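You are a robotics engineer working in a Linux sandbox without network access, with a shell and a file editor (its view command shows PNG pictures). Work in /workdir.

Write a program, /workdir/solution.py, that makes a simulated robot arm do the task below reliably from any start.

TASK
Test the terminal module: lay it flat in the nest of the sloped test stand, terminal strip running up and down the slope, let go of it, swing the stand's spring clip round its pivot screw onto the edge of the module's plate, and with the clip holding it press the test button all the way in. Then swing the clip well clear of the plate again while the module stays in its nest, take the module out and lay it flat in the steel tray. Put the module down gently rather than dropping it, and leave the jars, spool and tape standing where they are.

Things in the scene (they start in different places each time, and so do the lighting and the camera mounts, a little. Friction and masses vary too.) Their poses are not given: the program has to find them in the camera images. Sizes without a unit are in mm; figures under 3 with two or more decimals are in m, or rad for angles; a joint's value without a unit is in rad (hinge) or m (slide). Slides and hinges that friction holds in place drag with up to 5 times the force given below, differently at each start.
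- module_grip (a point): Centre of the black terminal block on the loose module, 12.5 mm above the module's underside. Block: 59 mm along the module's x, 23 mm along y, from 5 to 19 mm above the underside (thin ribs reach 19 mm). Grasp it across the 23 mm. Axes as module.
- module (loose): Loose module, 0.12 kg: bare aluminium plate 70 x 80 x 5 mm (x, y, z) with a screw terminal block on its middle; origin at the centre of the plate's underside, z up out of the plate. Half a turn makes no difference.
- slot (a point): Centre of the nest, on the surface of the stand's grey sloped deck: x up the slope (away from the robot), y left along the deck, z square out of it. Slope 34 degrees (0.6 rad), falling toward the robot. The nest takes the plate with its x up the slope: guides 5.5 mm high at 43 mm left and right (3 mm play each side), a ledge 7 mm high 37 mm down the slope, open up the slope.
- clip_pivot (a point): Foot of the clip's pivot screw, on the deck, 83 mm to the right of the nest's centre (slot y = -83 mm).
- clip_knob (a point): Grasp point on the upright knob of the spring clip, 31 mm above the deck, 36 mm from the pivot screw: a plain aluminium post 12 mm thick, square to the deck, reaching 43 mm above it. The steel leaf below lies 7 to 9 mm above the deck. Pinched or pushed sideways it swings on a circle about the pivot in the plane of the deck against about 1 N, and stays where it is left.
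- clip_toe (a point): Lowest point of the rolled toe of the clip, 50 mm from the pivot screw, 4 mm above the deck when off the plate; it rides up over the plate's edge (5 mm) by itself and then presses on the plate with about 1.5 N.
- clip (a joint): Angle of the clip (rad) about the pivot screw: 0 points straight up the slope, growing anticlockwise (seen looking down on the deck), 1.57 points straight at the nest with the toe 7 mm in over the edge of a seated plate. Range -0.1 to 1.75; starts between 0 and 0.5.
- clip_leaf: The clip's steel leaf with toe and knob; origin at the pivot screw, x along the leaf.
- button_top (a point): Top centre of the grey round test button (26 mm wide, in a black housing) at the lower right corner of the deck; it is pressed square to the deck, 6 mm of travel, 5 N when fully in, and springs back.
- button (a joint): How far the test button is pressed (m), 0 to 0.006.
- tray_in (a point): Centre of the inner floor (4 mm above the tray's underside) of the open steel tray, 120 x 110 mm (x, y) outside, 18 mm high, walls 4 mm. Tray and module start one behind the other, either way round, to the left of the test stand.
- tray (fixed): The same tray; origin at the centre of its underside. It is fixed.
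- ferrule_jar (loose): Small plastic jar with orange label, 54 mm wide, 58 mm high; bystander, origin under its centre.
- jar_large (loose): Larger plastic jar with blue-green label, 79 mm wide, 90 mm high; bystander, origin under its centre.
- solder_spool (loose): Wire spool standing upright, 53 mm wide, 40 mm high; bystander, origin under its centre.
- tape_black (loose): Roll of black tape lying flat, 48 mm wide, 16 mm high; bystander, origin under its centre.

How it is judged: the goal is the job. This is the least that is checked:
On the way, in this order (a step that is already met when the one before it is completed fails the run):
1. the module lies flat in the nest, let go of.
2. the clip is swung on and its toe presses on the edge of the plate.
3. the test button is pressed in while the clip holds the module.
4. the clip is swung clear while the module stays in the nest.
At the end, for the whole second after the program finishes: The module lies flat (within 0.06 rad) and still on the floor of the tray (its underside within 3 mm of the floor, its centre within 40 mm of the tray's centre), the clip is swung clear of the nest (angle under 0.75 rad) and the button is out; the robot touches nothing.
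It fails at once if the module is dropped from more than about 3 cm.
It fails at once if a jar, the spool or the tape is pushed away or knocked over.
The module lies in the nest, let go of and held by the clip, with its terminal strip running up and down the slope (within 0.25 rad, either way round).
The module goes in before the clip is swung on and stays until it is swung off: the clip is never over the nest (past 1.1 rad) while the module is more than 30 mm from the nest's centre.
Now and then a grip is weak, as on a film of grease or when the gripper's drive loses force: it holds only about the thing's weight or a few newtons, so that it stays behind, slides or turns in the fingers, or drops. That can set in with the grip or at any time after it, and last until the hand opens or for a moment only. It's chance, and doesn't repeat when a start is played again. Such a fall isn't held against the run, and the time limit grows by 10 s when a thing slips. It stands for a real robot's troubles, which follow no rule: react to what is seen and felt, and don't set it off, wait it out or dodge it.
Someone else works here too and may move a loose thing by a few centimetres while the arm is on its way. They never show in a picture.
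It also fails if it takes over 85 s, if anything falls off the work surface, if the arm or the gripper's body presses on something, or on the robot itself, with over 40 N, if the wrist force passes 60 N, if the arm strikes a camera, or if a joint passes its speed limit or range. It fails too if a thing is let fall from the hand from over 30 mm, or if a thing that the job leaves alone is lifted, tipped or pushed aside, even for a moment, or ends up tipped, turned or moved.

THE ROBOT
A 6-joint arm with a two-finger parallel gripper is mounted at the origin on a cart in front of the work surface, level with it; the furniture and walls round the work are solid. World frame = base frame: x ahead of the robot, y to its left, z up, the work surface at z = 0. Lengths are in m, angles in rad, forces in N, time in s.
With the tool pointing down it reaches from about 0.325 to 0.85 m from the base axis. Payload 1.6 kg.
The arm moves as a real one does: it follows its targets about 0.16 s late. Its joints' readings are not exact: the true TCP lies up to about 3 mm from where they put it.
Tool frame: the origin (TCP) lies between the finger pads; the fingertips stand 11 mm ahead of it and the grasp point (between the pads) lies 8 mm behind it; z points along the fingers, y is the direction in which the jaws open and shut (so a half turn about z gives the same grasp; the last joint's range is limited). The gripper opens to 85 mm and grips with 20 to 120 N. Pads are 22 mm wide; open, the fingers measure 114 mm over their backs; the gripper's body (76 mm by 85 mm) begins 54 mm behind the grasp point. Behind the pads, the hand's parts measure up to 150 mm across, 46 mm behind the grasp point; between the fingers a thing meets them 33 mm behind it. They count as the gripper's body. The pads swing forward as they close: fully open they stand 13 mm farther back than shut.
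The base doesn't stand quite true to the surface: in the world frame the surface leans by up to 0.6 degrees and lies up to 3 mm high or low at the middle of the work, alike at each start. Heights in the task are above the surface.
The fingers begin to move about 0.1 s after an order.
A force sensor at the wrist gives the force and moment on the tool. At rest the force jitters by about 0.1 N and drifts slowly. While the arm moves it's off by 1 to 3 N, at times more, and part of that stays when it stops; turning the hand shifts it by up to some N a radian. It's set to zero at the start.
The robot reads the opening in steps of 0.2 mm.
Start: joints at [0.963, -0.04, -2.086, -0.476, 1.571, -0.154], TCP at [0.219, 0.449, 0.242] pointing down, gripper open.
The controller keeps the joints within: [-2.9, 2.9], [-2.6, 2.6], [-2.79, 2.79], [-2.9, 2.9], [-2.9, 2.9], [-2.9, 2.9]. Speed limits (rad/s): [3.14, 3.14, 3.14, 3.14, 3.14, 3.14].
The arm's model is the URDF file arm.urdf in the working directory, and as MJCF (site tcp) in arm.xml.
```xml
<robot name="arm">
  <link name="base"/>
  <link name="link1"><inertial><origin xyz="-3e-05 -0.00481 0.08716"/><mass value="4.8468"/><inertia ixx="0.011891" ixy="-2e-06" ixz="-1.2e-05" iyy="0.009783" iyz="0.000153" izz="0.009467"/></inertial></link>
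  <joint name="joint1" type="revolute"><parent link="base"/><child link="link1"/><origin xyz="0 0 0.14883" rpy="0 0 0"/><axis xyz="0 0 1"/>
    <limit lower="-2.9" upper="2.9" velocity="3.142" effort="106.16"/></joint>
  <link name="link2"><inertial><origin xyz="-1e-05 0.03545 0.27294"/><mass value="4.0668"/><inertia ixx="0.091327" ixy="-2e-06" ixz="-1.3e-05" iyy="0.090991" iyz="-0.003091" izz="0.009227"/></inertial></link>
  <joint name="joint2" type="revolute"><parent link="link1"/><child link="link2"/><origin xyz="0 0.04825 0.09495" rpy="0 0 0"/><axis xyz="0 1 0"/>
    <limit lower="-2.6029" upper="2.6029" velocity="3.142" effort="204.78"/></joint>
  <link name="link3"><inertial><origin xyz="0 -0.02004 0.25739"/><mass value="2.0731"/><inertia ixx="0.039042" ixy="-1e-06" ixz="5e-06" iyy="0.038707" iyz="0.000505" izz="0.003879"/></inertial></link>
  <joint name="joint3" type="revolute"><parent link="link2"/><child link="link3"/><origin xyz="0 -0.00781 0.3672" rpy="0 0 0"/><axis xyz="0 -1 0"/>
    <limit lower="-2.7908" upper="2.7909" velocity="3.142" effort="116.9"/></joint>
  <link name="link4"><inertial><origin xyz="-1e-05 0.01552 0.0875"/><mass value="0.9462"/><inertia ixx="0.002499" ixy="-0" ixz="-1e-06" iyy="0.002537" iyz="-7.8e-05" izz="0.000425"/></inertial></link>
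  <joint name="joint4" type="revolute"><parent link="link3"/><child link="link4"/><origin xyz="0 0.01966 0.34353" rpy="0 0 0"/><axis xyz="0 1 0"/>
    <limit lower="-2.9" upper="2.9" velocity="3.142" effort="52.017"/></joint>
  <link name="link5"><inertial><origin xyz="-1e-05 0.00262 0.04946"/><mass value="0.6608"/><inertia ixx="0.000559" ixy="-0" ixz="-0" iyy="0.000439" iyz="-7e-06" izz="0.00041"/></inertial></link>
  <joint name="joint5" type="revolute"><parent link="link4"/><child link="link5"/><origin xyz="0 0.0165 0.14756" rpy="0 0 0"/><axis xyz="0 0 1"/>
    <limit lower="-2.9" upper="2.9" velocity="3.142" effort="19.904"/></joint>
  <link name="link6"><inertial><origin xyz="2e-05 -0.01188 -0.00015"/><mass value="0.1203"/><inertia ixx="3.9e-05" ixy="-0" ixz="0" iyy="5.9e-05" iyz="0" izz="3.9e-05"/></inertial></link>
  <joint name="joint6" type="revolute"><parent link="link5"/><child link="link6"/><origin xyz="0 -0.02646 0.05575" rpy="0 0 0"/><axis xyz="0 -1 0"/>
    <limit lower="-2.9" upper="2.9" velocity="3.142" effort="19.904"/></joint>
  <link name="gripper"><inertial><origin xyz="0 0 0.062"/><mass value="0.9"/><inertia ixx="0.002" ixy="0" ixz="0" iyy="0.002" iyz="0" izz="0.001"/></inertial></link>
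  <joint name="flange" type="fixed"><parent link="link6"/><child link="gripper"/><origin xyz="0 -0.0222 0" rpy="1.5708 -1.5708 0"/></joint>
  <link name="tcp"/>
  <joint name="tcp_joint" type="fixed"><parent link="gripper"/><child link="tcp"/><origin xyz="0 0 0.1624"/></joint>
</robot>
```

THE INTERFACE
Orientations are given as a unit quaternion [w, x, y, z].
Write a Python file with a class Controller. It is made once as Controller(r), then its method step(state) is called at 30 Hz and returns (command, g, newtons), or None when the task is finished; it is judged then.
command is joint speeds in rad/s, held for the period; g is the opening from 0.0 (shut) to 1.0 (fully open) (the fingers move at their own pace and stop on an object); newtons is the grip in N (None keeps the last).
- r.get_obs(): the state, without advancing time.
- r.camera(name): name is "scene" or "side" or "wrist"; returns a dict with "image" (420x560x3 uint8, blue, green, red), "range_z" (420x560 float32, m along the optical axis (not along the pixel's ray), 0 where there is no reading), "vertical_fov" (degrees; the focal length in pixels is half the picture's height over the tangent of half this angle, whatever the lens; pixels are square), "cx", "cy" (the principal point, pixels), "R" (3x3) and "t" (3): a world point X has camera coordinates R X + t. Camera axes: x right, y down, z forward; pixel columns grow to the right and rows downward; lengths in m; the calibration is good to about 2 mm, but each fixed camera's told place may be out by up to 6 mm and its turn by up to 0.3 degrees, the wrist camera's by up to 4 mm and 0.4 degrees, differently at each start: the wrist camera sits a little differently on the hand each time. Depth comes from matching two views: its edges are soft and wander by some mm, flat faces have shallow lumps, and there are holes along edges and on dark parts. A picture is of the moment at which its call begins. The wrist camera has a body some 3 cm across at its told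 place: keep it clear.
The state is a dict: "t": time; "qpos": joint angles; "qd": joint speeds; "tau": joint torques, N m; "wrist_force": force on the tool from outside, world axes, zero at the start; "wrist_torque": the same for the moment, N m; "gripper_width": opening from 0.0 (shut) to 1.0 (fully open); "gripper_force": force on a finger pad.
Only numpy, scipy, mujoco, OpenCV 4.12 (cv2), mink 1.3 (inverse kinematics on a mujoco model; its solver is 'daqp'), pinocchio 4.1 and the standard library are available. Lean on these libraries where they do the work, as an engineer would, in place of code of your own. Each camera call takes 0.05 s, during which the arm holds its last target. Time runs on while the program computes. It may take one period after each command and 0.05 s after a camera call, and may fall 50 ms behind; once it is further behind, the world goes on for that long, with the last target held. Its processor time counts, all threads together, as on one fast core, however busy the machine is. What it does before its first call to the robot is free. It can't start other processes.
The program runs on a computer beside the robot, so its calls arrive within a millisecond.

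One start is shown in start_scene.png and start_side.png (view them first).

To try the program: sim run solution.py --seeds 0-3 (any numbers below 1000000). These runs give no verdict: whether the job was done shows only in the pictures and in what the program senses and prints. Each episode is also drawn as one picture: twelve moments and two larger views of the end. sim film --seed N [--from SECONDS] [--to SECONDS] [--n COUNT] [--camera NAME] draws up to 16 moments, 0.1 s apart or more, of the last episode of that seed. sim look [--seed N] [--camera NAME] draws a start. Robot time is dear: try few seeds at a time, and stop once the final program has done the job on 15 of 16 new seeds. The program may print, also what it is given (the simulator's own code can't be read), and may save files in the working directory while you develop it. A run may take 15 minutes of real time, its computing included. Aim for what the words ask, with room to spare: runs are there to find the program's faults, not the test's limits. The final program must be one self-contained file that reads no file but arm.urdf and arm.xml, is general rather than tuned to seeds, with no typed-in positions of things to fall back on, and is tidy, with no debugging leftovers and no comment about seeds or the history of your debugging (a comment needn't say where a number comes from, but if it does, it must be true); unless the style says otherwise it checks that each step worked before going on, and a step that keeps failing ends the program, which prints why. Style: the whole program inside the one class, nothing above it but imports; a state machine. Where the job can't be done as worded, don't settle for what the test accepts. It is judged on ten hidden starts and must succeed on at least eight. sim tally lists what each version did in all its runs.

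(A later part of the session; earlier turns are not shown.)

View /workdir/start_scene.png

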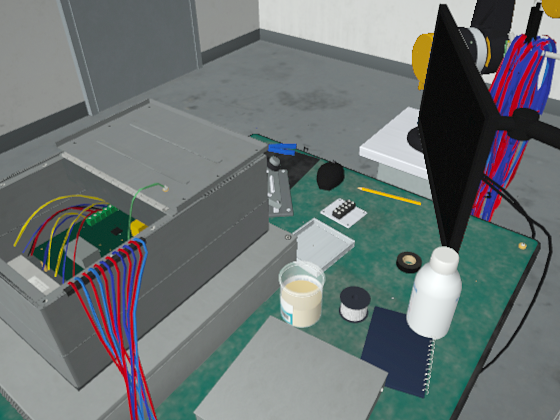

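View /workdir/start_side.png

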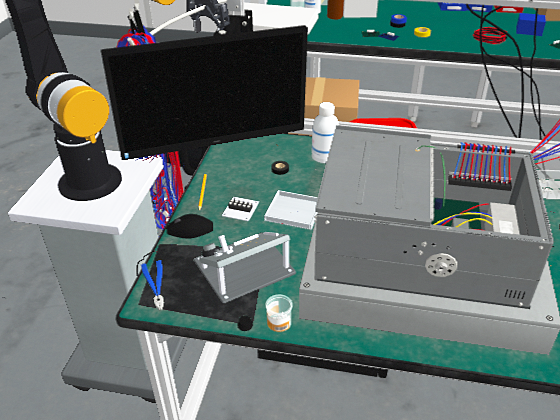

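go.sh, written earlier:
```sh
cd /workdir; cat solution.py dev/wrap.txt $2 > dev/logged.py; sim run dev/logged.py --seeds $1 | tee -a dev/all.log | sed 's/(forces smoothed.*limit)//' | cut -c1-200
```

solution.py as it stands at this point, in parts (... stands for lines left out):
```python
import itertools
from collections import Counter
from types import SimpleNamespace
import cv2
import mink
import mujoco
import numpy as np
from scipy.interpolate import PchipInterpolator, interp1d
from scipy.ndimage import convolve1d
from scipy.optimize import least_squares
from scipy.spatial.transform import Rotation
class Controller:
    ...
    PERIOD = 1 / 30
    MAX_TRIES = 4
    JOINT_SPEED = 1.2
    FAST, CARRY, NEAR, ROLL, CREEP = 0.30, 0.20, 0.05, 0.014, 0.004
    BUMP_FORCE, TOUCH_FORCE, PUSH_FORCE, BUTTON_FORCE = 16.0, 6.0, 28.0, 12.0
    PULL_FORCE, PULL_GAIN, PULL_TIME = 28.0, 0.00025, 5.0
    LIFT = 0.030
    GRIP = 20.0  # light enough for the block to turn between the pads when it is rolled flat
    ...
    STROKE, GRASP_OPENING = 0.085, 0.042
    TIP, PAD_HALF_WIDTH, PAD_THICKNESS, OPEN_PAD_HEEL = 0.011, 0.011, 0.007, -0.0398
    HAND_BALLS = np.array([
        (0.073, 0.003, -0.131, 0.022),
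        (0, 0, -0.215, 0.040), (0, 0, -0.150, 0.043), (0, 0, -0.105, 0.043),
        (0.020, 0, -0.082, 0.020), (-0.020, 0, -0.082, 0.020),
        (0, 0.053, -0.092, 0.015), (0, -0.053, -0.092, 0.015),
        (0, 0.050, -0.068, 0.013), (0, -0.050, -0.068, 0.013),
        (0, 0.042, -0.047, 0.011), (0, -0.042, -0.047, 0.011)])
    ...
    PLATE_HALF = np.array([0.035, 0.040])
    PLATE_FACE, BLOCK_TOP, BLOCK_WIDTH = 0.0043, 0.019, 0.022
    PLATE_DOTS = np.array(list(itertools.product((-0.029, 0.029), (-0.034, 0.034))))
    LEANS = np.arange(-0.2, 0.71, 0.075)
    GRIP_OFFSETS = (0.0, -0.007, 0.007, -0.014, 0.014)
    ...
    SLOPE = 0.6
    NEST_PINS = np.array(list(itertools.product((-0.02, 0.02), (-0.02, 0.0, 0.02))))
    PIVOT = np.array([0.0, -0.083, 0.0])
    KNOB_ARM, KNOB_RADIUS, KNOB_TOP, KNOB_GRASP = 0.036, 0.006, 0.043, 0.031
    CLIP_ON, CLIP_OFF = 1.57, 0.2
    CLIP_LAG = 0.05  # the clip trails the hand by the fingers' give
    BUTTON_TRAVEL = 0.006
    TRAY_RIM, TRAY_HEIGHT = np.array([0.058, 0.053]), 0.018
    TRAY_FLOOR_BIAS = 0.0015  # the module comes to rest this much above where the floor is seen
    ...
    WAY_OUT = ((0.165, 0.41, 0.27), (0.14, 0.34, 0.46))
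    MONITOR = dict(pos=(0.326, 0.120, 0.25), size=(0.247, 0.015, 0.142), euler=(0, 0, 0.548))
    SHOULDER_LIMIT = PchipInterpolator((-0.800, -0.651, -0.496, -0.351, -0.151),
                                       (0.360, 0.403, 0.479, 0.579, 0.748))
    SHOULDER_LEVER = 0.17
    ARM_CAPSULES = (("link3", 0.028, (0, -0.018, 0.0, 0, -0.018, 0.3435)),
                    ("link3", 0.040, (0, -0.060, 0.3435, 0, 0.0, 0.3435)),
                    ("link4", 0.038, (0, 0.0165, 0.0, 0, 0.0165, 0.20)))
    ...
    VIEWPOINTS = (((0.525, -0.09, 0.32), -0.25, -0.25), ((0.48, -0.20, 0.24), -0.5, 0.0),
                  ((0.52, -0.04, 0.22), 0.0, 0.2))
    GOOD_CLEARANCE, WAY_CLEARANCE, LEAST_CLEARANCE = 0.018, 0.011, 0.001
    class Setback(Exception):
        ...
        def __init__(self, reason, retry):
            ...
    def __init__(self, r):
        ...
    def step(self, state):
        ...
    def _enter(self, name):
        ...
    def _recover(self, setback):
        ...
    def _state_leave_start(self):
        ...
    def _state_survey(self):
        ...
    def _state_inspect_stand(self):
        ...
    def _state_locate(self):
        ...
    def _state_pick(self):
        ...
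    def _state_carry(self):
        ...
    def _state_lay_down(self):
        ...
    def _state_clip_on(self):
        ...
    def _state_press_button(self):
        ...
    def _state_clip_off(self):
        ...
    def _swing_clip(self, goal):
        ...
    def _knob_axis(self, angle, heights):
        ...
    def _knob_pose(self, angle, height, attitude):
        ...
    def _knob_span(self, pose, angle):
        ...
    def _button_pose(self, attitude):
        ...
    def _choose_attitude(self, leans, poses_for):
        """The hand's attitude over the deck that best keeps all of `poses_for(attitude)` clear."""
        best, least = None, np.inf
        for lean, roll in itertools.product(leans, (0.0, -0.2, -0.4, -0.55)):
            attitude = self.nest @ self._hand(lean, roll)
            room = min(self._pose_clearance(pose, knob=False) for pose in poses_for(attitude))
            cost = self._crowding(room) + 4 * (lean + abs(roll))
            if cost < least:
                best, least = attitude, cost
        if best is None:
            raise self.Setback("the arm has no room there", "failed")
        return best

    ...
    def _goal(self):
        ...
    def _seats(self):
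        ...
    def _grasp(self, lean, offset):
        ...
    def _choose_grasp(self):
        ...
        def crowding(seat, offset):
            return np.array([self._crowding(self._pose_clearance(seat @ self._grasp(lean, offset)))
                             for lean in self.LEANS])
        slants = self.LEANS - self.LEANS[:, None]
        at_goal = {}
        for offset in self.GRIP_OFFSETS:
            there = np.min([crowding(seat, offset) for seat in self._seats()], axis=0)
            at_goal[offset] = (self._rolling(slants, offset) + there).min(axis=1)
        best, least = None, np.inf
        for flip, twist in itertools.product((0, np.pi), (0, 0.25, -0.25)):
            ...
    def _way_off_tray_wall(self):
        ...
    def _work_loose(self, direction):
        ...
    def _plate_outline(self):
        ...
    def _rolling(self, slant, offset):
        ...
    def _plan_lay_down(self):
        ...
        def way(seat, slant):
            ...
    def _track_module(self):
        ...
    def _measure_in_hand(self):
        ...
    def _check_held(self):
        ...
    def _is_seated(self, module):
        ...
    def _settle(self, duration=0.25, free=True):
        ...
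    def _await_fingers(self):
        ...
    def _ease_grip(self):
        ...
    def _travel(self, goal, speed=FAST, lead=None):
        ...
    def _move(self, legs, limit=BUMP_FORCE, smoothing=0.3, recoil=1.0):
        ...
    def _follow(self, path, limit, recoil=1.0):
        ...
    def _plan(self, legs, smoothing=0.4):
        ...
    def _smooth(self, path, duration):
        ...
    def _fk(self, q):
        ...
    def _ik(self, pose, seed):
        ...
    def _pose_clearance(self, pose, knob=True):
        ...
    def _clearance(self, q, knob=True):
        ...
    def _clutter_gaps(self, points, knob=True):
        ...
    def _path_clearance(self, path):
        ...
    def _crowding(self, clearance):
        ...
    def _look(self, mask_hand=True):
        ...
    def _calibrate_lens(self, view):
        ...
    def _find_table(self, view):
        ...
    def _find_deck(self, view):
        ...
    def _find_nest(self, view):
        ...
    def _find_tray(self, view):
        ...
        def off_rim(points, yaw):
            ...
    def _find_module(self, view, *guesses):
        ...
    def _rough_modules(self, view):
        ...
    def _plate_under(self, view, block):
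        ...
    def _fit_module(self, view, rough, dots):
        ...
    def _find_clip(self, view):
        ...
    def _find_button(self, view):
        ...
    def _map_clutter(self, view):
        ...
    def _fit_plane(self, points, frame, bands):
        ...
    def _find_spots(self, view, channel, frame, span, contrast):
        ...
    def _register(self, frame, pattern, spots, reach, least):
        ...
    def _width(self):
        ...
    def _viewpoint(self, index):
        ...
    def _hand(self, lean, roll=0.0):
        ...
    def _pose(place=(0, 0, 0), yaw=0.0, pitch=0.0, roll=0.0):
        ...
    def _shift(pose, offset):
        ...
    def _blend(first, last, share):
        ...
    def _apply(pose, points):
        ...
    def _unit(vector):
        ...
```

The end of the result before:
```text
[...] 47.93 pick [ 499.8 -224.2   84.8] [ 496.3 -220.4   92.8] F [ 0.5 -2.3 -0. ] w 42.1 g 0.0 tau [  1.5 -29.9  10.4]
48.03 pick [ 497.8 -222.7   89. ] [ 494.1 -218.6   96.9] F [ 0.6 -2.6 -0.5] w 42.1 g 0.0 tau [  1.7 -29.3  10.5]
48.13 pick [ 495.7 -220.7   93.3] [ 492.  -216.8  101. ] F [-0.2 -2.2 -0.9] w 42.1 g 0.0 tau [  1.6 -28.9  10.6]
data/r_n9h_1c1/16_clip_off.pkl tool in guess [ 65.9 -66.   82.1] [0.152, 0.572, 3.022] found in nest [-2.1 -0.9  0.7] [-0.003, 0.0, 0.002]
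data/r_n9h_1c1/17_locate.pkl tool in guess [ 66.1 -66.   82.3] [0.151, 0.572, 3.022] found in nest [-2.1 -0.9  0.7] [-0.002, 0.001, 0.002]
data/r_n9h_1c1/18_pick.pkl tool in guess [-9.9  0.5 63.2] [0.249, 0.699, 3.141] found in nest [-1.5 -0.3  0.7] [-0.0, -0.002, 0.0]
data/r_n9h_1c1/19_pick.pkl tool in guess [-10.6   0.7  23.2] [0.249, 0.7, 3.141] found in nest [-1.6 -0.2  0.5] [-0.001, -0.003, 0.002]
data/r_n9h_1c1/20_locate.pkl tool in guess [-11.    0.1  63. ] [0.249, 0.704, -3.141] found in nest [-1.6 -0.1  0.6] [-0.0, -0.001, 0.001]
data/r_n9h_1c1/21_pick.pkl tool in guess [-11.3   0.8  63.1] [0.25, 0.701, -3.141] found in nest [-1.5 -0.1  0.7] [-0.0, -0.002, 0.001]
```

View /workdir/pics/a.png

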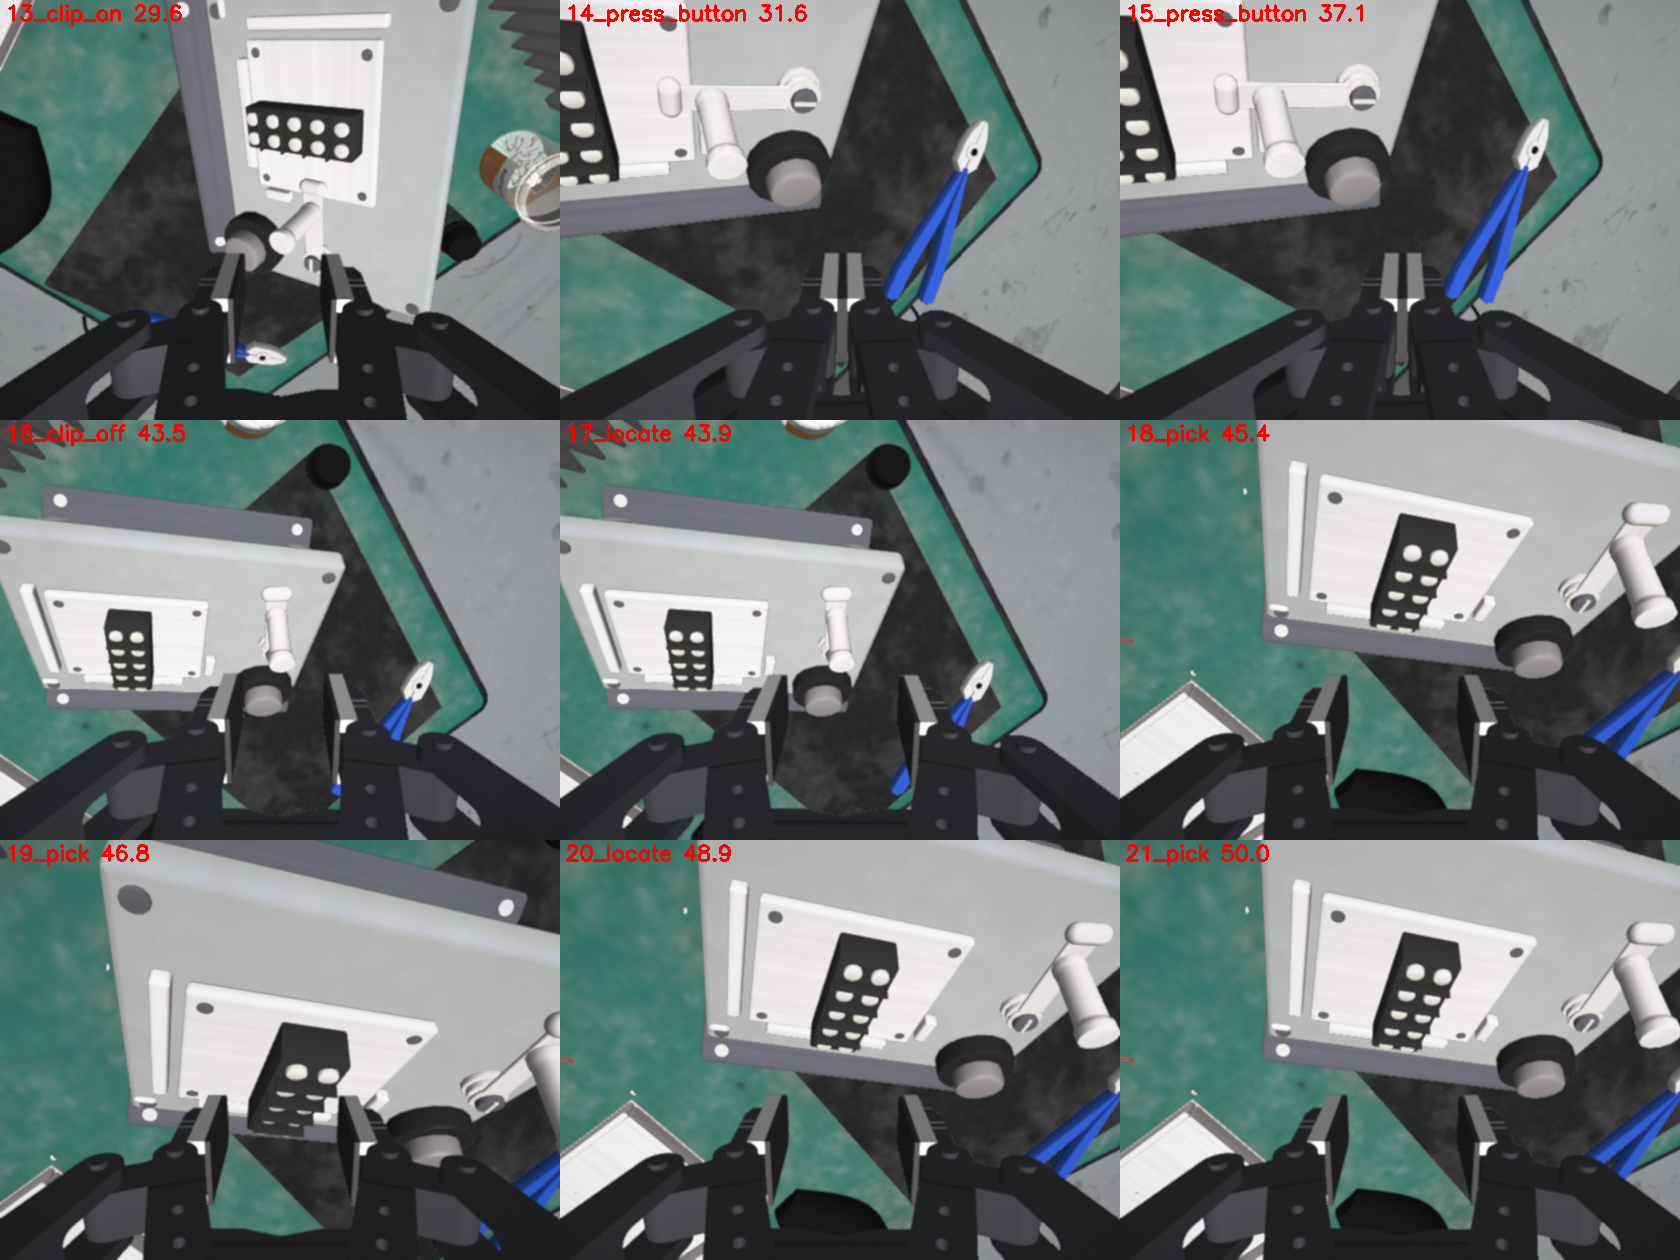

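```bash
cd /workdir && python - <<'E'
s=open('solution.py').read()
def rep(a,b):
    global s
    assert s.count(a)==1,a
    s=s.replace(a,b)
rep('''        best, least = None, np.inf
        for flip, twist in itertools.product((0, np.pi), (0, 0.25, -0.25)):
''','''        free_to_turn = self.module[2, 2] > 0.99  # on the table, not between the nest's guides
        best, least = None, np.inf
        for flip, twist in itertools.product((0, np.pi), (0, 0.25, -0.25) if free_to_turn else (0,)):
''')
open('solution.py','w').write(s)
E
bash dev/go.sh 31,37-41 | grep -v -E "attitude|leave_start|printed|drawn"
```

```text
seed 31: ran (50.2 s, 0.95 s of it while the program computed)
  peaks : {'wrist_N': 17.06, 'joint_speed': 0.38}; upsets: ['module was moved 18 mm at 6.6 s']
    /workdir/data/r0se_onp_
    3.8 survey [clr 1000 Fmax 2] lens [-2.8  1.3  0.2] tray [435.3 -44.1   9. ] [0.125, 0.014, -0.001] mod [562.1 -27.1   2.7] [-0.221, 0.01, -0.004]
    5.7 inspect_stand [clr 23 Fmax 9] nest [ 520.2 -241.1   67.3] [-0.698, -0.586, -0.006] clip 0.11 btn [-42.2 -83.   22. ]
    10.4 pick [clr 13 Fmax 5] tool in module [-13.5   0.   21.2] [0.0, 0.1, 3.142] w 22.1
    12.5 carry [clr 9 Fmax 5] tool in module [-13.5   0.   21.2] [0.0, 0.1, 3.142] w 22.1
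    19.1 lay_down [clr 2 Fmax 15] in goal [2.4 0.1 0.4] [-0.0, -0.004, 0.0]
    19.4 locate [clr 23 Fmax 4] in goal [-1.6 -0.3  0.6] [0.002, 0.0, -0.002]
    25.0 clip_on [clr 4 Fmax 9] clip 1.49
    32.5 press_button [clr 5 Fmax 16] 
    38.9 clip_off [clr 6 Fmax 18] clip 0.19
    39.2 locate [clr 26 Fmax 2] in goal [  56.8 -205.2   58.3] [-0.829, -0.593, 0.007]
    42.3 pick [clr 3 Fmax 7] tool in module [-10.5   0.   23. ] [0.0, 0.7, 3.142] w 22.1
    44.1 carry [clr 3 Fmax 7] tool in module [-10.5   0.   23. ] [0.0, 0.7, 3.142] w 21.9
    48.1 lay_down [clr 42 Fmax 7] in goal [ 0.4 -0.  -0.8] [0.001, -0.008, -0.0]
    48.9 s: the module is tested and lies in the tray
    48.9 locate [clr 49 Fmax 4] in goal [ 0.5 -0.1 -0.6] [0.006, -0.004, 0.004]
seed 37: ran (53.33 s, 0.98 s of it while the program computed)
  peaks : {'wrist_N': 18.68, 'joint_speed': 0.38}
    /workdir/data/rl9_hyky4
    3.8 survey [clr 1000 Fmax 3] lens [ 1.1 -1.  -3.6] tray [427.8 -19.7   8.1] [0.063, 0.009, -0.002] mod [548.  -38.5   2.8] [-0.295, 0.008, 0.0]
    5.6 inspect_stand [clr 35 Fmax 6] nest [ 508.5 -207.6   67.4] [-0.627, -0.592, -0.003] clip 0.07 btn [-41.8 -83.9  21.7]
    9.1 pick [clr 14 Fmax 5] tool in module [-13.5   0.   21.2] [0.0, 0.1, 3.142] w 22.1
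    11.0 carry [clr 16 Fmax 6] tool in module [-13.5   0.   21.2] [0.0, 0.1, 3.142] w 22.1
    17.5 lay_down [clr 13 Fmax 14] in goal [2.6 0.  0.8] [0.0, -0.001, -0.0]
    17.8 locate [clr 35 Fmax 4] in goal [-1.7 -0.   0.8] [0.0, -0.004, -0.001]
    23.4 clip_on [clr 12 Fmax 5] clip 1.56
    30.7 press_button [clr 12 Fmax 19] 
    37.3 clip_off [clr 13 Fmax 12] clip 0.18
    37.6 locate [clr 35 Fmax 3] in goal [  66.2 -191.6   59. ] [-0.698, -0.601, 0.012]
    40.8 pick [clr 14 Fmax 7] tool in module [ 3.5  0.  23. ] [0.0, 0.7, 3.142] w 22.1
    41.4 s, carry: the module has slipped from the fingers; going on with locate
    41.4 carry [clr 14 Fmax 7] tool in module [ 3.5  0.  23. ] [0.0, 0.7, 3.142] w 16.7
    42.9 locate [clr 20 Fmax 4] in goal [  66.5 -191.7   59.4] [-0.695, -0.594, 0.007]
    45.7 pick [clr 14 Fmax 8] tool in module [ 3.5  0.  23. ] [0.0, 0.7, 3.142] w 22.1
    47.5 carry [clr 14 Fmax 7] tool in module [ 3.5  0.  23. ] [0.0, 0.7, 3.142] w 22.1
    51.2 lay_down [clr 40 Fmax 8] in goal [ 0.3 -0.   0.2] [0.002, -0.005, -0.0]
    52.0 s: the module is tested and lies in the tray
    52.0 locate [clr 46 Fmax 3] in goal [0.6 0.  0.2] [0.005, -0.009, 0.011]
seed 38: ran (48.89 s, 0.84 s of it while the program computed)
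  peaks : {'wrist_N': 17.37, 'joint_speed': 0.38}; upsets: ['module was moved 34 mm at 4.9 s']
    /workdir/data/rgul5o5e8
    3.8 survey [clr 1000 Fmax 1] lens [-0.9 -2.6 -0.1] tray [551.7 -15.    8.2] [-0.099, 0.011, 0.002] mod [441.2 -41.9   4.4] [0.005, 0.003, 0.006]
    5.7 inspect_stand [clr 32 Fmax 4] nest [ 496.8 -229.8   67.8] [-0.649, -0.587, -0.002] clip 0.31 btn [-41.4 -83.1  21.5]
    10.3 pick [clr 22 Fmax 5] tool in module [-3.5  0.  23. ] [0.0, 0.7, 3.142] w 21.9
    11.9 carry [clr 22 Fmax 5] tool in module [-3.5  0.  23. ] [0.0, 0.7, 3.142] w 21.9
    16.2 lay_down [clr 11 Fmax 16] in goal [2.4 0.3 0.3] [-0.0, -0.001, 0.001]
    16.5 locate [clr 32 Fmax 2] in goal [-1.8  0.8  0.4] [-0.002, -0.002, 0.001]
    21.8 clip_on [clr 10 Fmax 8] clip 1.52
    29.1 press_button [clr 9 Fmax 18] 
    35.6 clip_off [clr 11 Fmax 17] clip 0.23
    35.9 locate [clr 32 Fmax 1] in goal [ -35.7 -217.5   59.1] [-0.556, -0.598, 0.006]
    39.1 pick [clr 11 Fmax 10] tool in module [ 3.2  0.  22.9] [0.0, 0.625, 3.142] w 22.1
    41.0 carry [clr 11 Fmax 10] tool in module [ 3.2  0.  22.9] [0.0, 0.625, 3.142] w 22.1
    46.8 lay_down [clr 16 Fmax 10] in goal [-6.9 -0.  -0.7] [0.001, -0.001, -0.001]
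    47.6 s: the module is tested and lies in the tray
    47.6 locate [clr 16 Fmax 2] in goal [-6.7  0.  -0.7] [-0.001, -0.003, 0.003]
seed 39: ran (48.17 s, 0.77 s of it while the program computed)
  peaks : {'wrist_N': 16.79, 'joint_speed': 0.38}
    /workdir/data/rnijzfo4l
    3.8 survey [clr 1000 Fmax 3] lens [-1.8  0.9 -0.4] tray [560.8  -3.4   7.7] [0.056, 0.013, 0.003] mod [431.    2.8   4.4] [-0.177, 0.01, 0.003]
    5.6 inspect_stand [clr 38 Fmax 4] nest [ 499.3 -215.2   67.8] [-0.745, -0.585, -0.0] clip 0.11 btn [-42.3 -83.7  22. ]
    9.2 pick [clr 38 Fmax 5] tool in module [ 3.2  0.  22.9] [0.0, 0.625, 3.142] w 22.1
    11.2 carry [clr 32 Fmax 5] tool in module [ 3.2  0.  22.9] [0.0, 0.625, 3.142] w 22.1
    15.5 lay_down [clr 13 Fmax 14] in goal [2.3 0.3 0.1] [-0.001, -0.001, 0.001]
    15.8 locate [clr 36 Fmax 2] in goal [-1.7  0.2  0.1] [0.0, -0.002, 0.0]
    21.3 clip_on [clr 15 Fmax 6] clip 1.56
    28.6 press_button [clr 13 Fmax 16] 
    35.2 clip_off [clr 16 Fmax 10] clip 0.17
    35.5 locate [clr 39 Fmax 1] in goal [ -75.9 -206.1   59.1] [-0.804, -0.597, 0.006]
    38.6 pick [clr 14 Fmax 9] tool in module [ 3.2  0.  22.9] [0.0, 0.625, 3.142] w 22.1
    40.7 carry [clr 14 Fmax 8] tool in module [ 3.2  0.  22.9] [0.0, 0.625, 3.142] w 22.1
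    46.1 lay_down [clr 15 Fmax 9] in goal [-6.3 -0.4 -0.2] [0.0, -0.001, -0.001]
    46.9 s: the module is tested and lies in the tray
    46.9 locate [clr 28 Fmax 2] in goal [-6.4 -0.1 -0.2] [0.001, -0.004, 0.007]
seed 40: ran (52.85 s, 0.83 s of it while the program computed)
  peaks : {'wrist_N': 19.19, 'joint_speed': 0.38}
    /workdir/data/r1wn9m9sj
    3.8 survey [clr 1000 Fmax 1] lens [ 2.6 -0.3 -4.2] tray [553.4   0.8   7. ] [-0.081, 0.014, 0.003] mod [433.2  11.4   3.6] [-0.1, 0.012, 0.005]
    5.6 inspect_stand [clr 36 Fmax 4] nest [ 513.1 -207.5   67.5] [-0.82, -0.585, 0.001] clip 0.03 btn [-41.8 -83.4  21.9]
    9.3 pick [clr 35 Fmax 6] tool in module [ 3.2  0.  22.9] [0.0, 0.625, 3.142] w 22.1
    9.9 s, carry: the module has slipped from the fingers; going on with locate
    9.9 carry [clr 35 Fmax 5] tool in module [ 3.2  0.  22.9] [0.0, 0.625, 3.142] w 12.5
    11.4 locate [clr 36 Fmax 3] in goal [-214.1   94.    66. ] [0.817, 0.439, 0.427]
    14.2 pick [clr 36 Fmax 6] tool in module [ 3.2  0.  22.9] [0.0, 0.625, 3.142] w 22.1
    16.1 carry [clr 31 Fmax 5] tool in module [ 3.2  0.  22.9] [0.0, 0.625, 3.142] w 22.1
    20.5 lay_down [clr 12 Fmax 9] in goal [2.5 0.9 0.2] [-0.003, -0.003, 0.002]
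    20.7 locate [clr 34 Fmax 2] in goal [-1.4  1.   0.1] [0.001, 0.0, 0.001]
    26.4 clip_on [clr 15 Fmax 8] clip 1.50
    33.8 press_button [clr 14 Fmax 19] 
    40.2 clip_off [clr 16 Fmax 15] clip 0.20
    40.5 locate [clr 39 Fmax 1] in goal [ -23.8 -206.6   60.2] [-0.739, -0.592, 0.005]
    43.6 pick [clr 13 Fmax 18] tool in module [ 3.2  0.  22.9] [0.0, 0.625, 3.142] w 22.1
    45.7 carry [clr 11 Fmax 16] tool in module [ 3.2  0.  22.9] [0.0, 0.625, 3.142] w 22.1
    50.8 lay_down [clr 18 Fmax 9] in goal [-6.4 -0.6  0.6] [0.001, -0.001, -0.002]
    51.5 s: the module is tested and lies in the tray
    51.5 locate [clr 26 Fmax 2] in goal [-6.4 -0.2  0.5] [0.002, -0.001, 0.008]
seed 41: ran (48.54 s, 0.53 s of it while the program computed)
  peaks : {'wrist_N': 23.22, 'joint_speed': 0.38}; upsets: ['module was moved 15 mm at 4.7 s']
    /workdir/data/rjeluj1es
    3.8 survey [clr 1000 Fmax 1] lens [0.  1.  2.9] tray [547.5  -7.9   9. ] [0.099, 0.016, 0.001] mod [437.3 -24.5   5.7] [0.082, 0.015, 0.007]
    5.4 inspect_stand [clr 34 Fmax 4] nest [ 520.4 -200.6   68.4] [-0.588, -0.582, -0.005] clip 0.23 btn [-41.4 -83.3  21.4]
    9.8 pick [clr 27 Fmax 5] tool in module [ 3.2  0.  22.9] [0.0, 0.625, 3.142] w 21.9
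    11.6 carry [clr 27 Fmax 5] tool in module [ 3.2  0.  22.9] [0.0, 0.625, 3.142] w 21.9
    15.9 lay_down [clr 13 Fmax 15] in goal [ 2.   0.3 -0.2] [-0.0, 0.0, 0.001]
    16.2 locate [clr 35 Fmax 1] in goal [-1.7  0.1 -0. ] [-0.001, -0.001, 0.001]
    21.6 clip_on [clr 13 Fmax 7] clip 1.54
    29.1 press_button [clr 11 Fmax 17] 
    35.7 clip_off [clr 11 Fmax 25] clip 0.19
    36.0 locate [clr 32 Fmax 1] in goal [ -49.1 -188.1   57.8] [-0.692, -0.595, 0.006]
    39.0 pick [clr 13 Fmax 8] tool in module [ 3.2  0.  22.9] [0.0, 0.625, 3.142] w 21.9
    41.0 carry [clr 13 Fmax 8] tool in module [ 3.2  0.  22.9] [0.0, 0.625, 3.142] w 21.1
    46.5 lay_down [clr 17 Fmax 8] in goal [-5.7 -0.4 -0.9] [0.0, -0.003, -0.001]
    47.2 s: the module is tested and lies in the tray
    47.2 locate [clr 28 Fmax 2] in goal [-6.  -0.4 -0.7] [0.002, -0.002, 0.006]
6 run
```

```bash
cd /workdir && awk '$2=="clip_off"' data/rjeluj1es/log.txt | awk 'NR%3==0' | sed -n 16,62p | cut -c1-112; echo; awk '$1>14.2 && $1<15.4' data/rjeluj1es/log.txt | awk 'NR%2==0' | cut -c1-112; echo;  awk '$1>39 && $1<46' data/rjeluj1es/log.txt | awk 'NR%6==0' | cut -c1-112
```

```bash
cd /workdir && sim film --seed 41 --from 31.5 --to 34.5 --n 9 --camera side
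```

```text
30.75 clip_off [ 473.3 -229.7  136. ] [ 478.4 -229.1  135.8] F [-0.5 -0.6  0.9] w 31.7 g 0.0 tau [ -1.7 -15.   1
30.85 clip_off [ 476.6 -229.6  137.1] [ 478.9 -229.1  136. ] F [0.5 0.3 0.6] w 31.7 g 0.0 tau [ -1.7 -15.2  15.8
30.95 clip_off [ 478.3 -229.5  137.6] [ 478.9 -229.1  135.9] F [-0.6 -0.5  0.2] w 31.7 g 0.0 tau [ -1.7 -15.1  1
31.05 clip_off [ 478.9 -229.4  137.4] [ 479.  -229.1  134.8] F [-0.7 -0.5  0.2] w 31.7 g 0.0 tau [ -1.7 -15.2  1
31.15 clip_off [ 478.9 -229.2  136.4] [ 479.1 -229.2  131.2] F [-0.7 -1.   0.4] w 31.7 g 0.0 tau [ -1.8 -14.6  1
31.25 clip_off [ 479.4 -229.4  134.5] [ 479.3 -229.3  126.4] F [-0.6 -0.3  0.1] w 31.7 g 0.0 tau [ -1.8 -14.7  1
31.35 clip_off [ 480.1 -229.9  131.2] [ 479.3 -229.4  121.6] F [-0.5 -1.1  0.1] w 31.7 g 0.0 tau [ -1.8 -15.1  1
31.45 clip_off [ 479.8 -229.8  126.2] [ 479.4 -229.5  116.9] F [-0.5 -0.7 -0.4] w 31.7 g 0.0 tau [ -1.8 -15.6  1
31.55 clip_off [ 479.7 -229.7  121.2] [ 479.6 -229.6  112.1] F [-1.2  0.3 -0.3] w 31.7 g 0.0 tau [ -1.8 -15.7  1
31.65 clip_off [ 479.7 -229.7  116.3] [ 479.7 -229.7  107.3] F [ 0.2 -0.3  0. ] w 31.7 g 0.0 tau [ -1.8 -15.9  1
31.75 clip_off [ 479.8 -229.8  111.5] [ 479.8 -229.8  103.1] F [ 0.  -0.4 -0.1] w 31.7 g 0.0 tau [ -1.8 -16.1   
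31.85 clip_off [ 479.8 -229.8  106.8] [ 479.8 -229.8  101.2] F [-0.3 -0.6 -0.1] w 31.7 g 0.0 tau [ -1.7 -16.7   
31.95 clip_off [ 479.7 -229.8  103.4] [ 479.8 -229.8  101. ] F [-1.  -0.3 -0.4] w 31.7 g 0.0 tau [ -1.7 -17.1   
32.05 clip_off [ 479.8 -229.8  101.8] [ 480.1 -230.   101. ] F [-0.7 -0.2  0.1] w 31.7 g 0.0 tau [ -1.7 -16.8   
32.15 clip_off [ 479.9 -229.9  101.4] [ 481.7 -231.2  101.1] F [-0.3 -0.8  0.5] w 31.7 g 0.0 tau [ -1.7 -16.2  1
32.25 clip_off [ 479.9 -229.9  100.5] [ 484.1 -233.2  101.8] F [-0.4 -0.7 -0.3] w 31.7 g 0.0 tau [ -2.  -16.7  1
32.35 clip_off [ 482.  -231.5  101.2] [ 485.9 -235.3  103.7] F [-0.3 -0.9 -0.3] w 31.7 g 0.0 tau [ -1.8 -16.8  1
32.45 clip_off [ 483.7 -233.4  102.1] [ 487.3 -237.4  105.9] F [-3.   0.6 -1.3] w 31.7 g 1.8 tau [ -1.9 -17.6  1
32.55 clip_off [ 484.3 -234.9  102.6] [ 488.6 -239.9  108. ] F [-6.3  2.9 -0.5] w 31.7 g 3.6 tau [ -2.4 -20.   1
32.65 clip_off [ 485.4 -237.   104. ] [ 489.6 -242.6  110. ] F [-7.7  4.6  2.8] w 31.7 g 4.7 tau [ -2.6 -23.6  1
32.75 clip_off [ 486.4 -239.3  105.3] [ 490.4 -245.4  111.8] F [-11.5   7.5   5.3] w 31.7 g 6.5 tau [ -2.9 -25.7
32.85 clip_off [ 487.2 -241.8  106.9] [ 490.9 -248.4  113.6] F [-13.9   9.6   8.2] w 31.7 g 7.1 tau [ -3.1 -24.9
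32.95 clip_off [ 487.9 -244.4  108.7] [ 491.1 -251.4  115.2] F [-14.2   9.3   9.3] w 31.7 g 7.5 tau [ -3.2 -24.4
33.05 clip_off [ 488.4 -247.1  110.3] [ 491.  -254.5  116.7] F [-16.5  12.2  11.2] w 31.7 g 8.0 tau [ -3.4 -23.8
33.15 clip_off [ 489.3 -250.2  112.3] [ 490.7 -257.7  118.1] F [-8.9  7.1  3.2] w 31.7 g 4.2 tau [ -2.7 -26.4  1
33.25 clip_off [ 489.2 -252.9  113.6] [ 490.1 -260.8  119.4] F [-11.4   8.8   4.8] w 31.7 g 5.3 tau [ -3.9 -25.7
33.35 clip_off [ 489.7 -256.3  115.6] [ 489.2 -264.   120.6] F [-1.4  3.6 -0.5] w 31.7 g 2.2 tau [ -3.7 -27.4  1
33.45 clip_off [ 489.2 -259.5  117. ] [ 488.1 -267.1  121.7] F [-0.8  5.4  1.5] w 31.7 g 2.5 tau [ -3.8 -27.1  1
33.55 clip_off [ 488.5 -262.7  118.3] [ 486.7 -270.1  122.5] F [-2.6  6.   0.9] w 31.7 g 2.5 tau [ -4.  -26.6  1
33.65 clip_off [ 487.4 -265.8  119.5] [ 485.1 -273.1  123.3] F [-2.6  4.8  3.2] w 31.7 g 2.5 tau [ -4.1 -26.3  1
33.75 clip_off [ 486.2 -268.8  120.5] [ 483.2 -275.9  123.9] F [-1.6  7.1  3.2] w 31.7 g 2.5 tau [ -4.2 -25.9  1
33.85 clip_off [ 484.7 -271.8  121.4] [ 481.7 -278.1  124.3] F [-1.2  6.   4.2] w 31.7 g 2.3 tau [ -4.3 -25.5  1
33.95 clip_off [ 483.1 -274.4  122.1] [ 481.2 -278.7  124.4] F [-0.9  5.6  3.8] w 31.7 g 2.3 tau [ -4.1 -25.6  1
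34.05 clip_off [ 482.  -276.2  122.5] [ 481.2 -278.7  124.4] F [-1.   5.3  3.3] w 31.7 g 2.1 tau [ -3.9 -25.7  1
34.15 clip_off [ 481.5 -276.9  122.6] [ 481.2 -278.7  124.4] F [-1.   5.7  3.1] w 31.7 g 2.0 tau [ -4.  -25.9  1
34.25 clip_off [ 481.4 -277.1  122.6] [ 481.2 -278.7  124.4] F [-0.9  5.4  2.6] w 31.7 g 2.0 tau [ -4.  -26.3  1
34.35 clip_off [ 481.4 -277.2  122.6] [ 482.1 -277.1  124.4] F [-1.   5.1  2.6] w 31.7 g 2.0 tau [ -3.7 -26.3  1
34.45 clip_off [ 481.4 -277.1  122.7] [ 484.  -273.2  124.4] F [-1.   4.   1.8] w 31.7 g 1.7 tau [  0.4 -26.3  1
34.55 clip_off [ 482.  -276.1  122.9] [ 485.3 -270.6  124.4] F [ 0.6  0.  -0.2] w 31.7 g 0.0 tau [  1.8 -27.4  1
34.65 clip_off [ 483.1 -274.5  123.6] [ 485.4 -270.3  124.4] F [ 0.5 -0.3 -0. ] w 31.7 g 0.0 tau [  2.  -27.2  1
34.75 clip_off [ 484.6 -272.   124.1] [ 485.4 -270.3  125.4] F [ 0.6 -0.6  0.2] w 31.7 g 0.0 tau [  1.6 -27.1  1
34.85 clip_off [ 485.4 -270.3  124.7] [ 485.4 -270.2  131.3] F [ 0.2 -0.6 -0.3] w 31.7 g 0.0 tau [  1.5 -28.   1
34.95 clip_off [ 485.  -269.8  127. ] [ 485.2 -270.1  141. ] F [ 0.7  0.3 -0.1] w 31.7 g 0.0 tau [  1.7 -29.1  1
35.05 clip_off [ 485.2 -269.8  134.1] [ 484.9 -269.8  151. ] F [ 0.4 -0.4 -1.5] w 31.7 g 0.0 tau [  1.6 -27.8  1
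35.15 clip_off [ 485.2 -269.9  143.4] [ 484.7 -269.6  161. ] F [ 1.2  0.  -0.7] w 31.7 g 0.0 tau [  1.5 -26.7  1
35.25 clip_off [ 485.1 -269.8  153.3] [ 484.4 -269.4  169.9] F [ 1.  -1.   0.4] w 31.7 g 0.0 tau [  1.5 -26.2  1
35.35 clip_off [ 484.9 -269.6  163. ] [ 484.2 -269.2  174. ] F [-0.5 -0.3 -1.1] w 31.7 g 0.0 tau [  1.6 -24.9  1

14.32 lay_down [ 513.9 -195.8   90.4] [ 513.8 -195.7   90.4] F [-10.    5.7   9.9] w 21.9 g 24.6 tau [ -1.2 -15.
14.38 lay_down [ 513.9 -195.8   90.5] [ 513.5 -195.5   90.2] F [-10.1   5.9   9.9] w 21.9 g 24.6 tau [ -1.2 -16.
14.45 lay_down [ 513.9 -195.8   90.5] [ 513.2 -195.3   90. ] F [-10.5   6.1   9.5] w 21.9 g 24.6 tau [ -1.1 -16.
14.52 lay_down [ 514.1 -195.9   90.6] [ 512.8 -195.1   89.8] F [-7.6  5.1  7. ] w 21.9 g 24.3 tau [ -1.  -16.6  
14.58 lay_down [ 514.3 -196.    90.8] [ 512.4 -194.8   89.5] F [-4.7  3.3  4.3] w 21.9 g 24.0 tau [ -0.9 -17.2  
14.65 lay_down [ 514.3 -196.    90.8] [ 512.1 -194.6   89.3] F [-2.5  2.2  3.5] w 21.9 g 23.9 tau [ -0.8 -17.8  
14.72 lay_down [ 514.2 -195.9   90.8] [ 511.8 -194.4   89.1] F [-0.5  0.8  3.7] w 21.9 g 23.9 tau [ -0.5 -18.   
14.78 lay_down [ 513.7 -195.7   90.3] [ 511.7 -194.3   89. ] F [-1.9  1.9  6.5] w 21.9 g 24.2 tau [ -0.2 -18.3  
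14.85 lay_down [ 513.4 -195.5   90.1] [ 511.7 -194.3   89. ] F [-2.4  2.4  8.7] w 21.9 g 24.4 tau [ -0.1 -18.6  
14.92 lay_down [ 513.2 -195.4   90. ] [ 511.7 -194.3   89. ] F [-2.5  2.6  9. ] w 21.9 g 24.5 tau [ -0.1 -18.7  
14.98 lay_down [ 512.6 -195.1   89.3] [ 511.7 -194.3   89. ] F [0.6 0.4 0.5] w 30.4 g 0.0 tau [  0.1 -18.9  10. 
15.05 lay_down [ 512.3 -194.9   89. ] [ 511.7 -194.3   89. ] F [0.5 0.4 0.2] w 40.1 g 0.0 tau [  0.4 -19.   10. 
15.12 lay_down [ 512.1 -194.8   88.8] [ 511.7 -194.3   89. ] F [0.6 0.1 0.1] w 42.1 g 0.0 tau [  0.8 -19.2  10. 
15.18 lay_down [ 511.9 -194.7   88.7] [ 511.7 -194.3   89. ] F [0.6 0.2 0.1] w 42.1 g 0.0 tau [  1.1 -19.3   9.9
15.25 lay_down [ 511.8 -194.7   88.6] [ 511.6 -194.3   89.2] F [ 0.5  0.3 -0. ] w 42.1 g 0.0 tau [  1.4 -19.5   
15.32 lay_down [ 511.8 -194.6   88.5] [ 511.2 -194.    90. ] F [ 0.6 -0.  -0. ] w 42.1 g 0.0 tau [  1.7 -20.4   
15.38 lay_down [ 511.6 -194.5   88.4] [ 510.2 -193.3   91.9] F [0.2 0.1 0.2] w 42.1 g 0.0 tau [  1.6 -25.7   9.7

39.29 carry [ 511. -194.   88.] [ 510.4 -193.7   89.5] F [0.8 0.4 2.1] w 21.9 g 23.9 tau [ -1.7 -19.3  14.9]
39.49 carry [ 510.4 -193.7   90.1] [ 506.  -190.7   99.1] F [ 1.5  0.3 -1.7] w 22.3 g 10.9 tau [ -0.9 -30.1  10.
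39.69 carry [ 505.2 -190.9  100.1] [ 499.4 -183.4  110. ] F [ 0.6 -0.3 -1.7] w 21.1 g 21.8 tau [  1.8 -28.7  10.
39.89 carry [ 497.9 -181.7  109.1] [ 489.3 -155.5  107.1] F [ 0.4 -0.8 -1.9] w 21.1 g 21.8 tau [  2.9 -26.5  10.
40.09 carry [ 488.  -151.8  105.5] [ 477.7 -118.9   98.4] F [-0.7 -0.6 -1.2] w 21.1 g 21.8 tau [  2.  -26.2  11.
40.29 carry [ 478.5 -115.    97.2] [481.4 -85.3  90.4] F [ 0.9 -0.4 -0.6] w 21.1 g 21.8 tau [  1.8 -24.1  14.8]
40.49 carry [484.3 -81.   89.8] [504.5 -54.6  83.1] F [-1.7  0.2 -2.2] w 21.1 g 21.8 tau [  1.6 -15.7  17.5]
40.69 carry [506.  -50.4  82.8] [528.3 -24.7  76.1] F [-0.  -0.3 -2.4] w 21.1 g 21.8 tau [  1.7 -18.2  17.1]
40.89 carry [528.1 -22.   76.1] [540.2  -9.3  72.4] F [-0.   0.8 -1.8] w 21.1 g 21.8 tau [  0.6 -21.4  16.5]
41.09 lay_down [538.3  -9.1  72.9] [540.7  -8.6  72.2] F [ 0.6  0.  -1.3] w 21.1 g 21.8 tau [  0.8 -22.   16.9]
41.29 lay_down [540.1  -8.4  72.1] [540.4  -8.5  72.2] F [ 0.2  0.1 -1.6] w 21.1 g 21.8 tau [  1.3 -21.6  17.3]
41.54 lay_down [540.4  -8.6  71.8] [539.1  -8.7  68.9] F [-0.1 -0.2 -1.6] w 21.1 g 21.8 tau [  1.4 -21.   17.5]
41.74 lay_down [538.7  -8.9  67.4] [536.   -9.1  61. ] F [-0.6  0.  -1.9] w 21.1 g 21.8 tau [  1.5 -21.5  17.4]
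41.94 lay_down [536.4  -9.2  60.4] [535.7  -9.1  55.9] F [-0.2 -0.6 -1.7] w 21.1 g 21.8 tau [  1.5 -22.7  17.1]
42.14 lay_down [535.8  -9.2  55.2] [535.6  -9.1  51. ] F [ 0.2 -0.  -1.6] w 21.1 g 21.8 tau [  1.5 -22.5  14.7]
42.34 lay_down [536.7  -9.3  51.2] [535.5  -9.1  48.6] F [-0.  -0.3 -1.9] w 21.1 g 21.8 tau [  1.5 -22.8  11.5]
42.54 lay_down [536.   -9.2  48.8] [535.5  -9.1  48.6] F [ 0.2 -0.  -1.8] w 21.1 g 21.8 tau [  1.5 -22.7  11.4]
42.74 lay_down [535.9  -9.2  48.4] [535.5  -9.1  48.6] F [-0.3  0.1 -1.7] w 21.5 g 14.9 tau [  1.5 -22.6  11.3]
42.94 lay_down [535.8  -9.2  48.4] [535.5  -9.1  48.6] F [ 0.1  0.  -1.5] w 21.7 g 12.7 tau [  1.5 -22.6  11.3]
43.14 lay_down [535.7  -9.2  48.3] [535.5  -9.1  47.6] F [-0.2 -0.  -1.6] w 21.7 g 12.6 tau [  1.5 -22.5  11.3]
43.34 lay_down [535.7  -9.2  47. ] [536.   -9.1  45.1] F [ 0.1 -0.  -1.3] w 21.7 g 12.6 tau [  1.4 -22.5  11.3]
43.54 lay_down [535.6  -9.   44.1] [538.   -8.9  43.2] F [ 0.6  0.5 -1. ] w 21.7 g 12.6 tau [  1.6 -22.5  16.6]
43.74 lay_down [537.6  -8.9  42.2] [539.9  -8.7  41.1] F [ 0.3  0.1 -1.4] w 21.7 g 12.7 tau [  1.5 -22.5  16.6]
43.94 lay_down [540.   -8.8  40.5] [541.6  -8.5  39. ] F [-0.5 -0.8 -0. ] w 21.7 g 12.8 tau [  1.5 -22.6  16.6]
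44.14 lay_down [541.8  -8.7  38.7] [542.2  -8.4  38.3] F [-0.4  0.   0.5] w 21.7 g 13.0 tau [  1.6 -22.8  16.5]
44.34 lay_down [542.4  -8.6  38. ] [542.2  -8.4  37.6] F [-0.2 -0.2  0.4] w 21.7 g 13.0 tau [  1.6 -22.4  16.3]
44.54 lay_down [542.6  -8.6  37.5] [542.2  -8.4  36.8] F [ 0.1 -0.   0.8] w 21.7 g 13.1 tau [  1.6 -22.1  15.5]
44.74 lay_down [542.9  -8.6  36.8] [542.2  -8.4  36. ] F [ 0.7 -0.1  1.3] w 21.7 g 13.2 tau [  1.5 -22.   14. ]
44.94 lay_down [543.   -8.6  36.1] [542.1  -8.4  35.2] F [ 0.7 -0.1  0.8] w 21.7 g 13.2 tau [  1.5 -22.   11.9]
45.14 lay_down [543.4  -8.6  35.9] [543.3  -8.6  35.9] F [-2.3 -0.1  7.9] w 21.7 g 13.9 tau [  1.4 -19.1   9.9]
45.39 lay_down [543.5  -8.6  35.8] [543.3  -8.6  35.9] F [-2.   0.1  7.8] w 21.7 g 14.2 tau [  1.5 -19.7  14.1]
45.59 lay_down [543.3  -8.6  35.3] [543.3  -8.6  35.9] F [ 0.  -0.   0.1] w 40.0 g 0.0 tau [  1.6 -22.5  15. ]
45.79 lay_down [543.2  -8.6  35.2] [543.4  -8.6  36.1] F [ 0.   0.1 -0.2] w 42.1 g 0.0 tau [  1.6 -22.5  16.3]
45.99 lay_down [543.1  -8.6  35.3] [543.5  -8.6  42.3] F [ 0.3  0.5 -0.3] w 42.1 g 0.0 tau [  1.6 -34.5  16.2]
```

```text
picture: /workdir/pics/part_3_41.png
```

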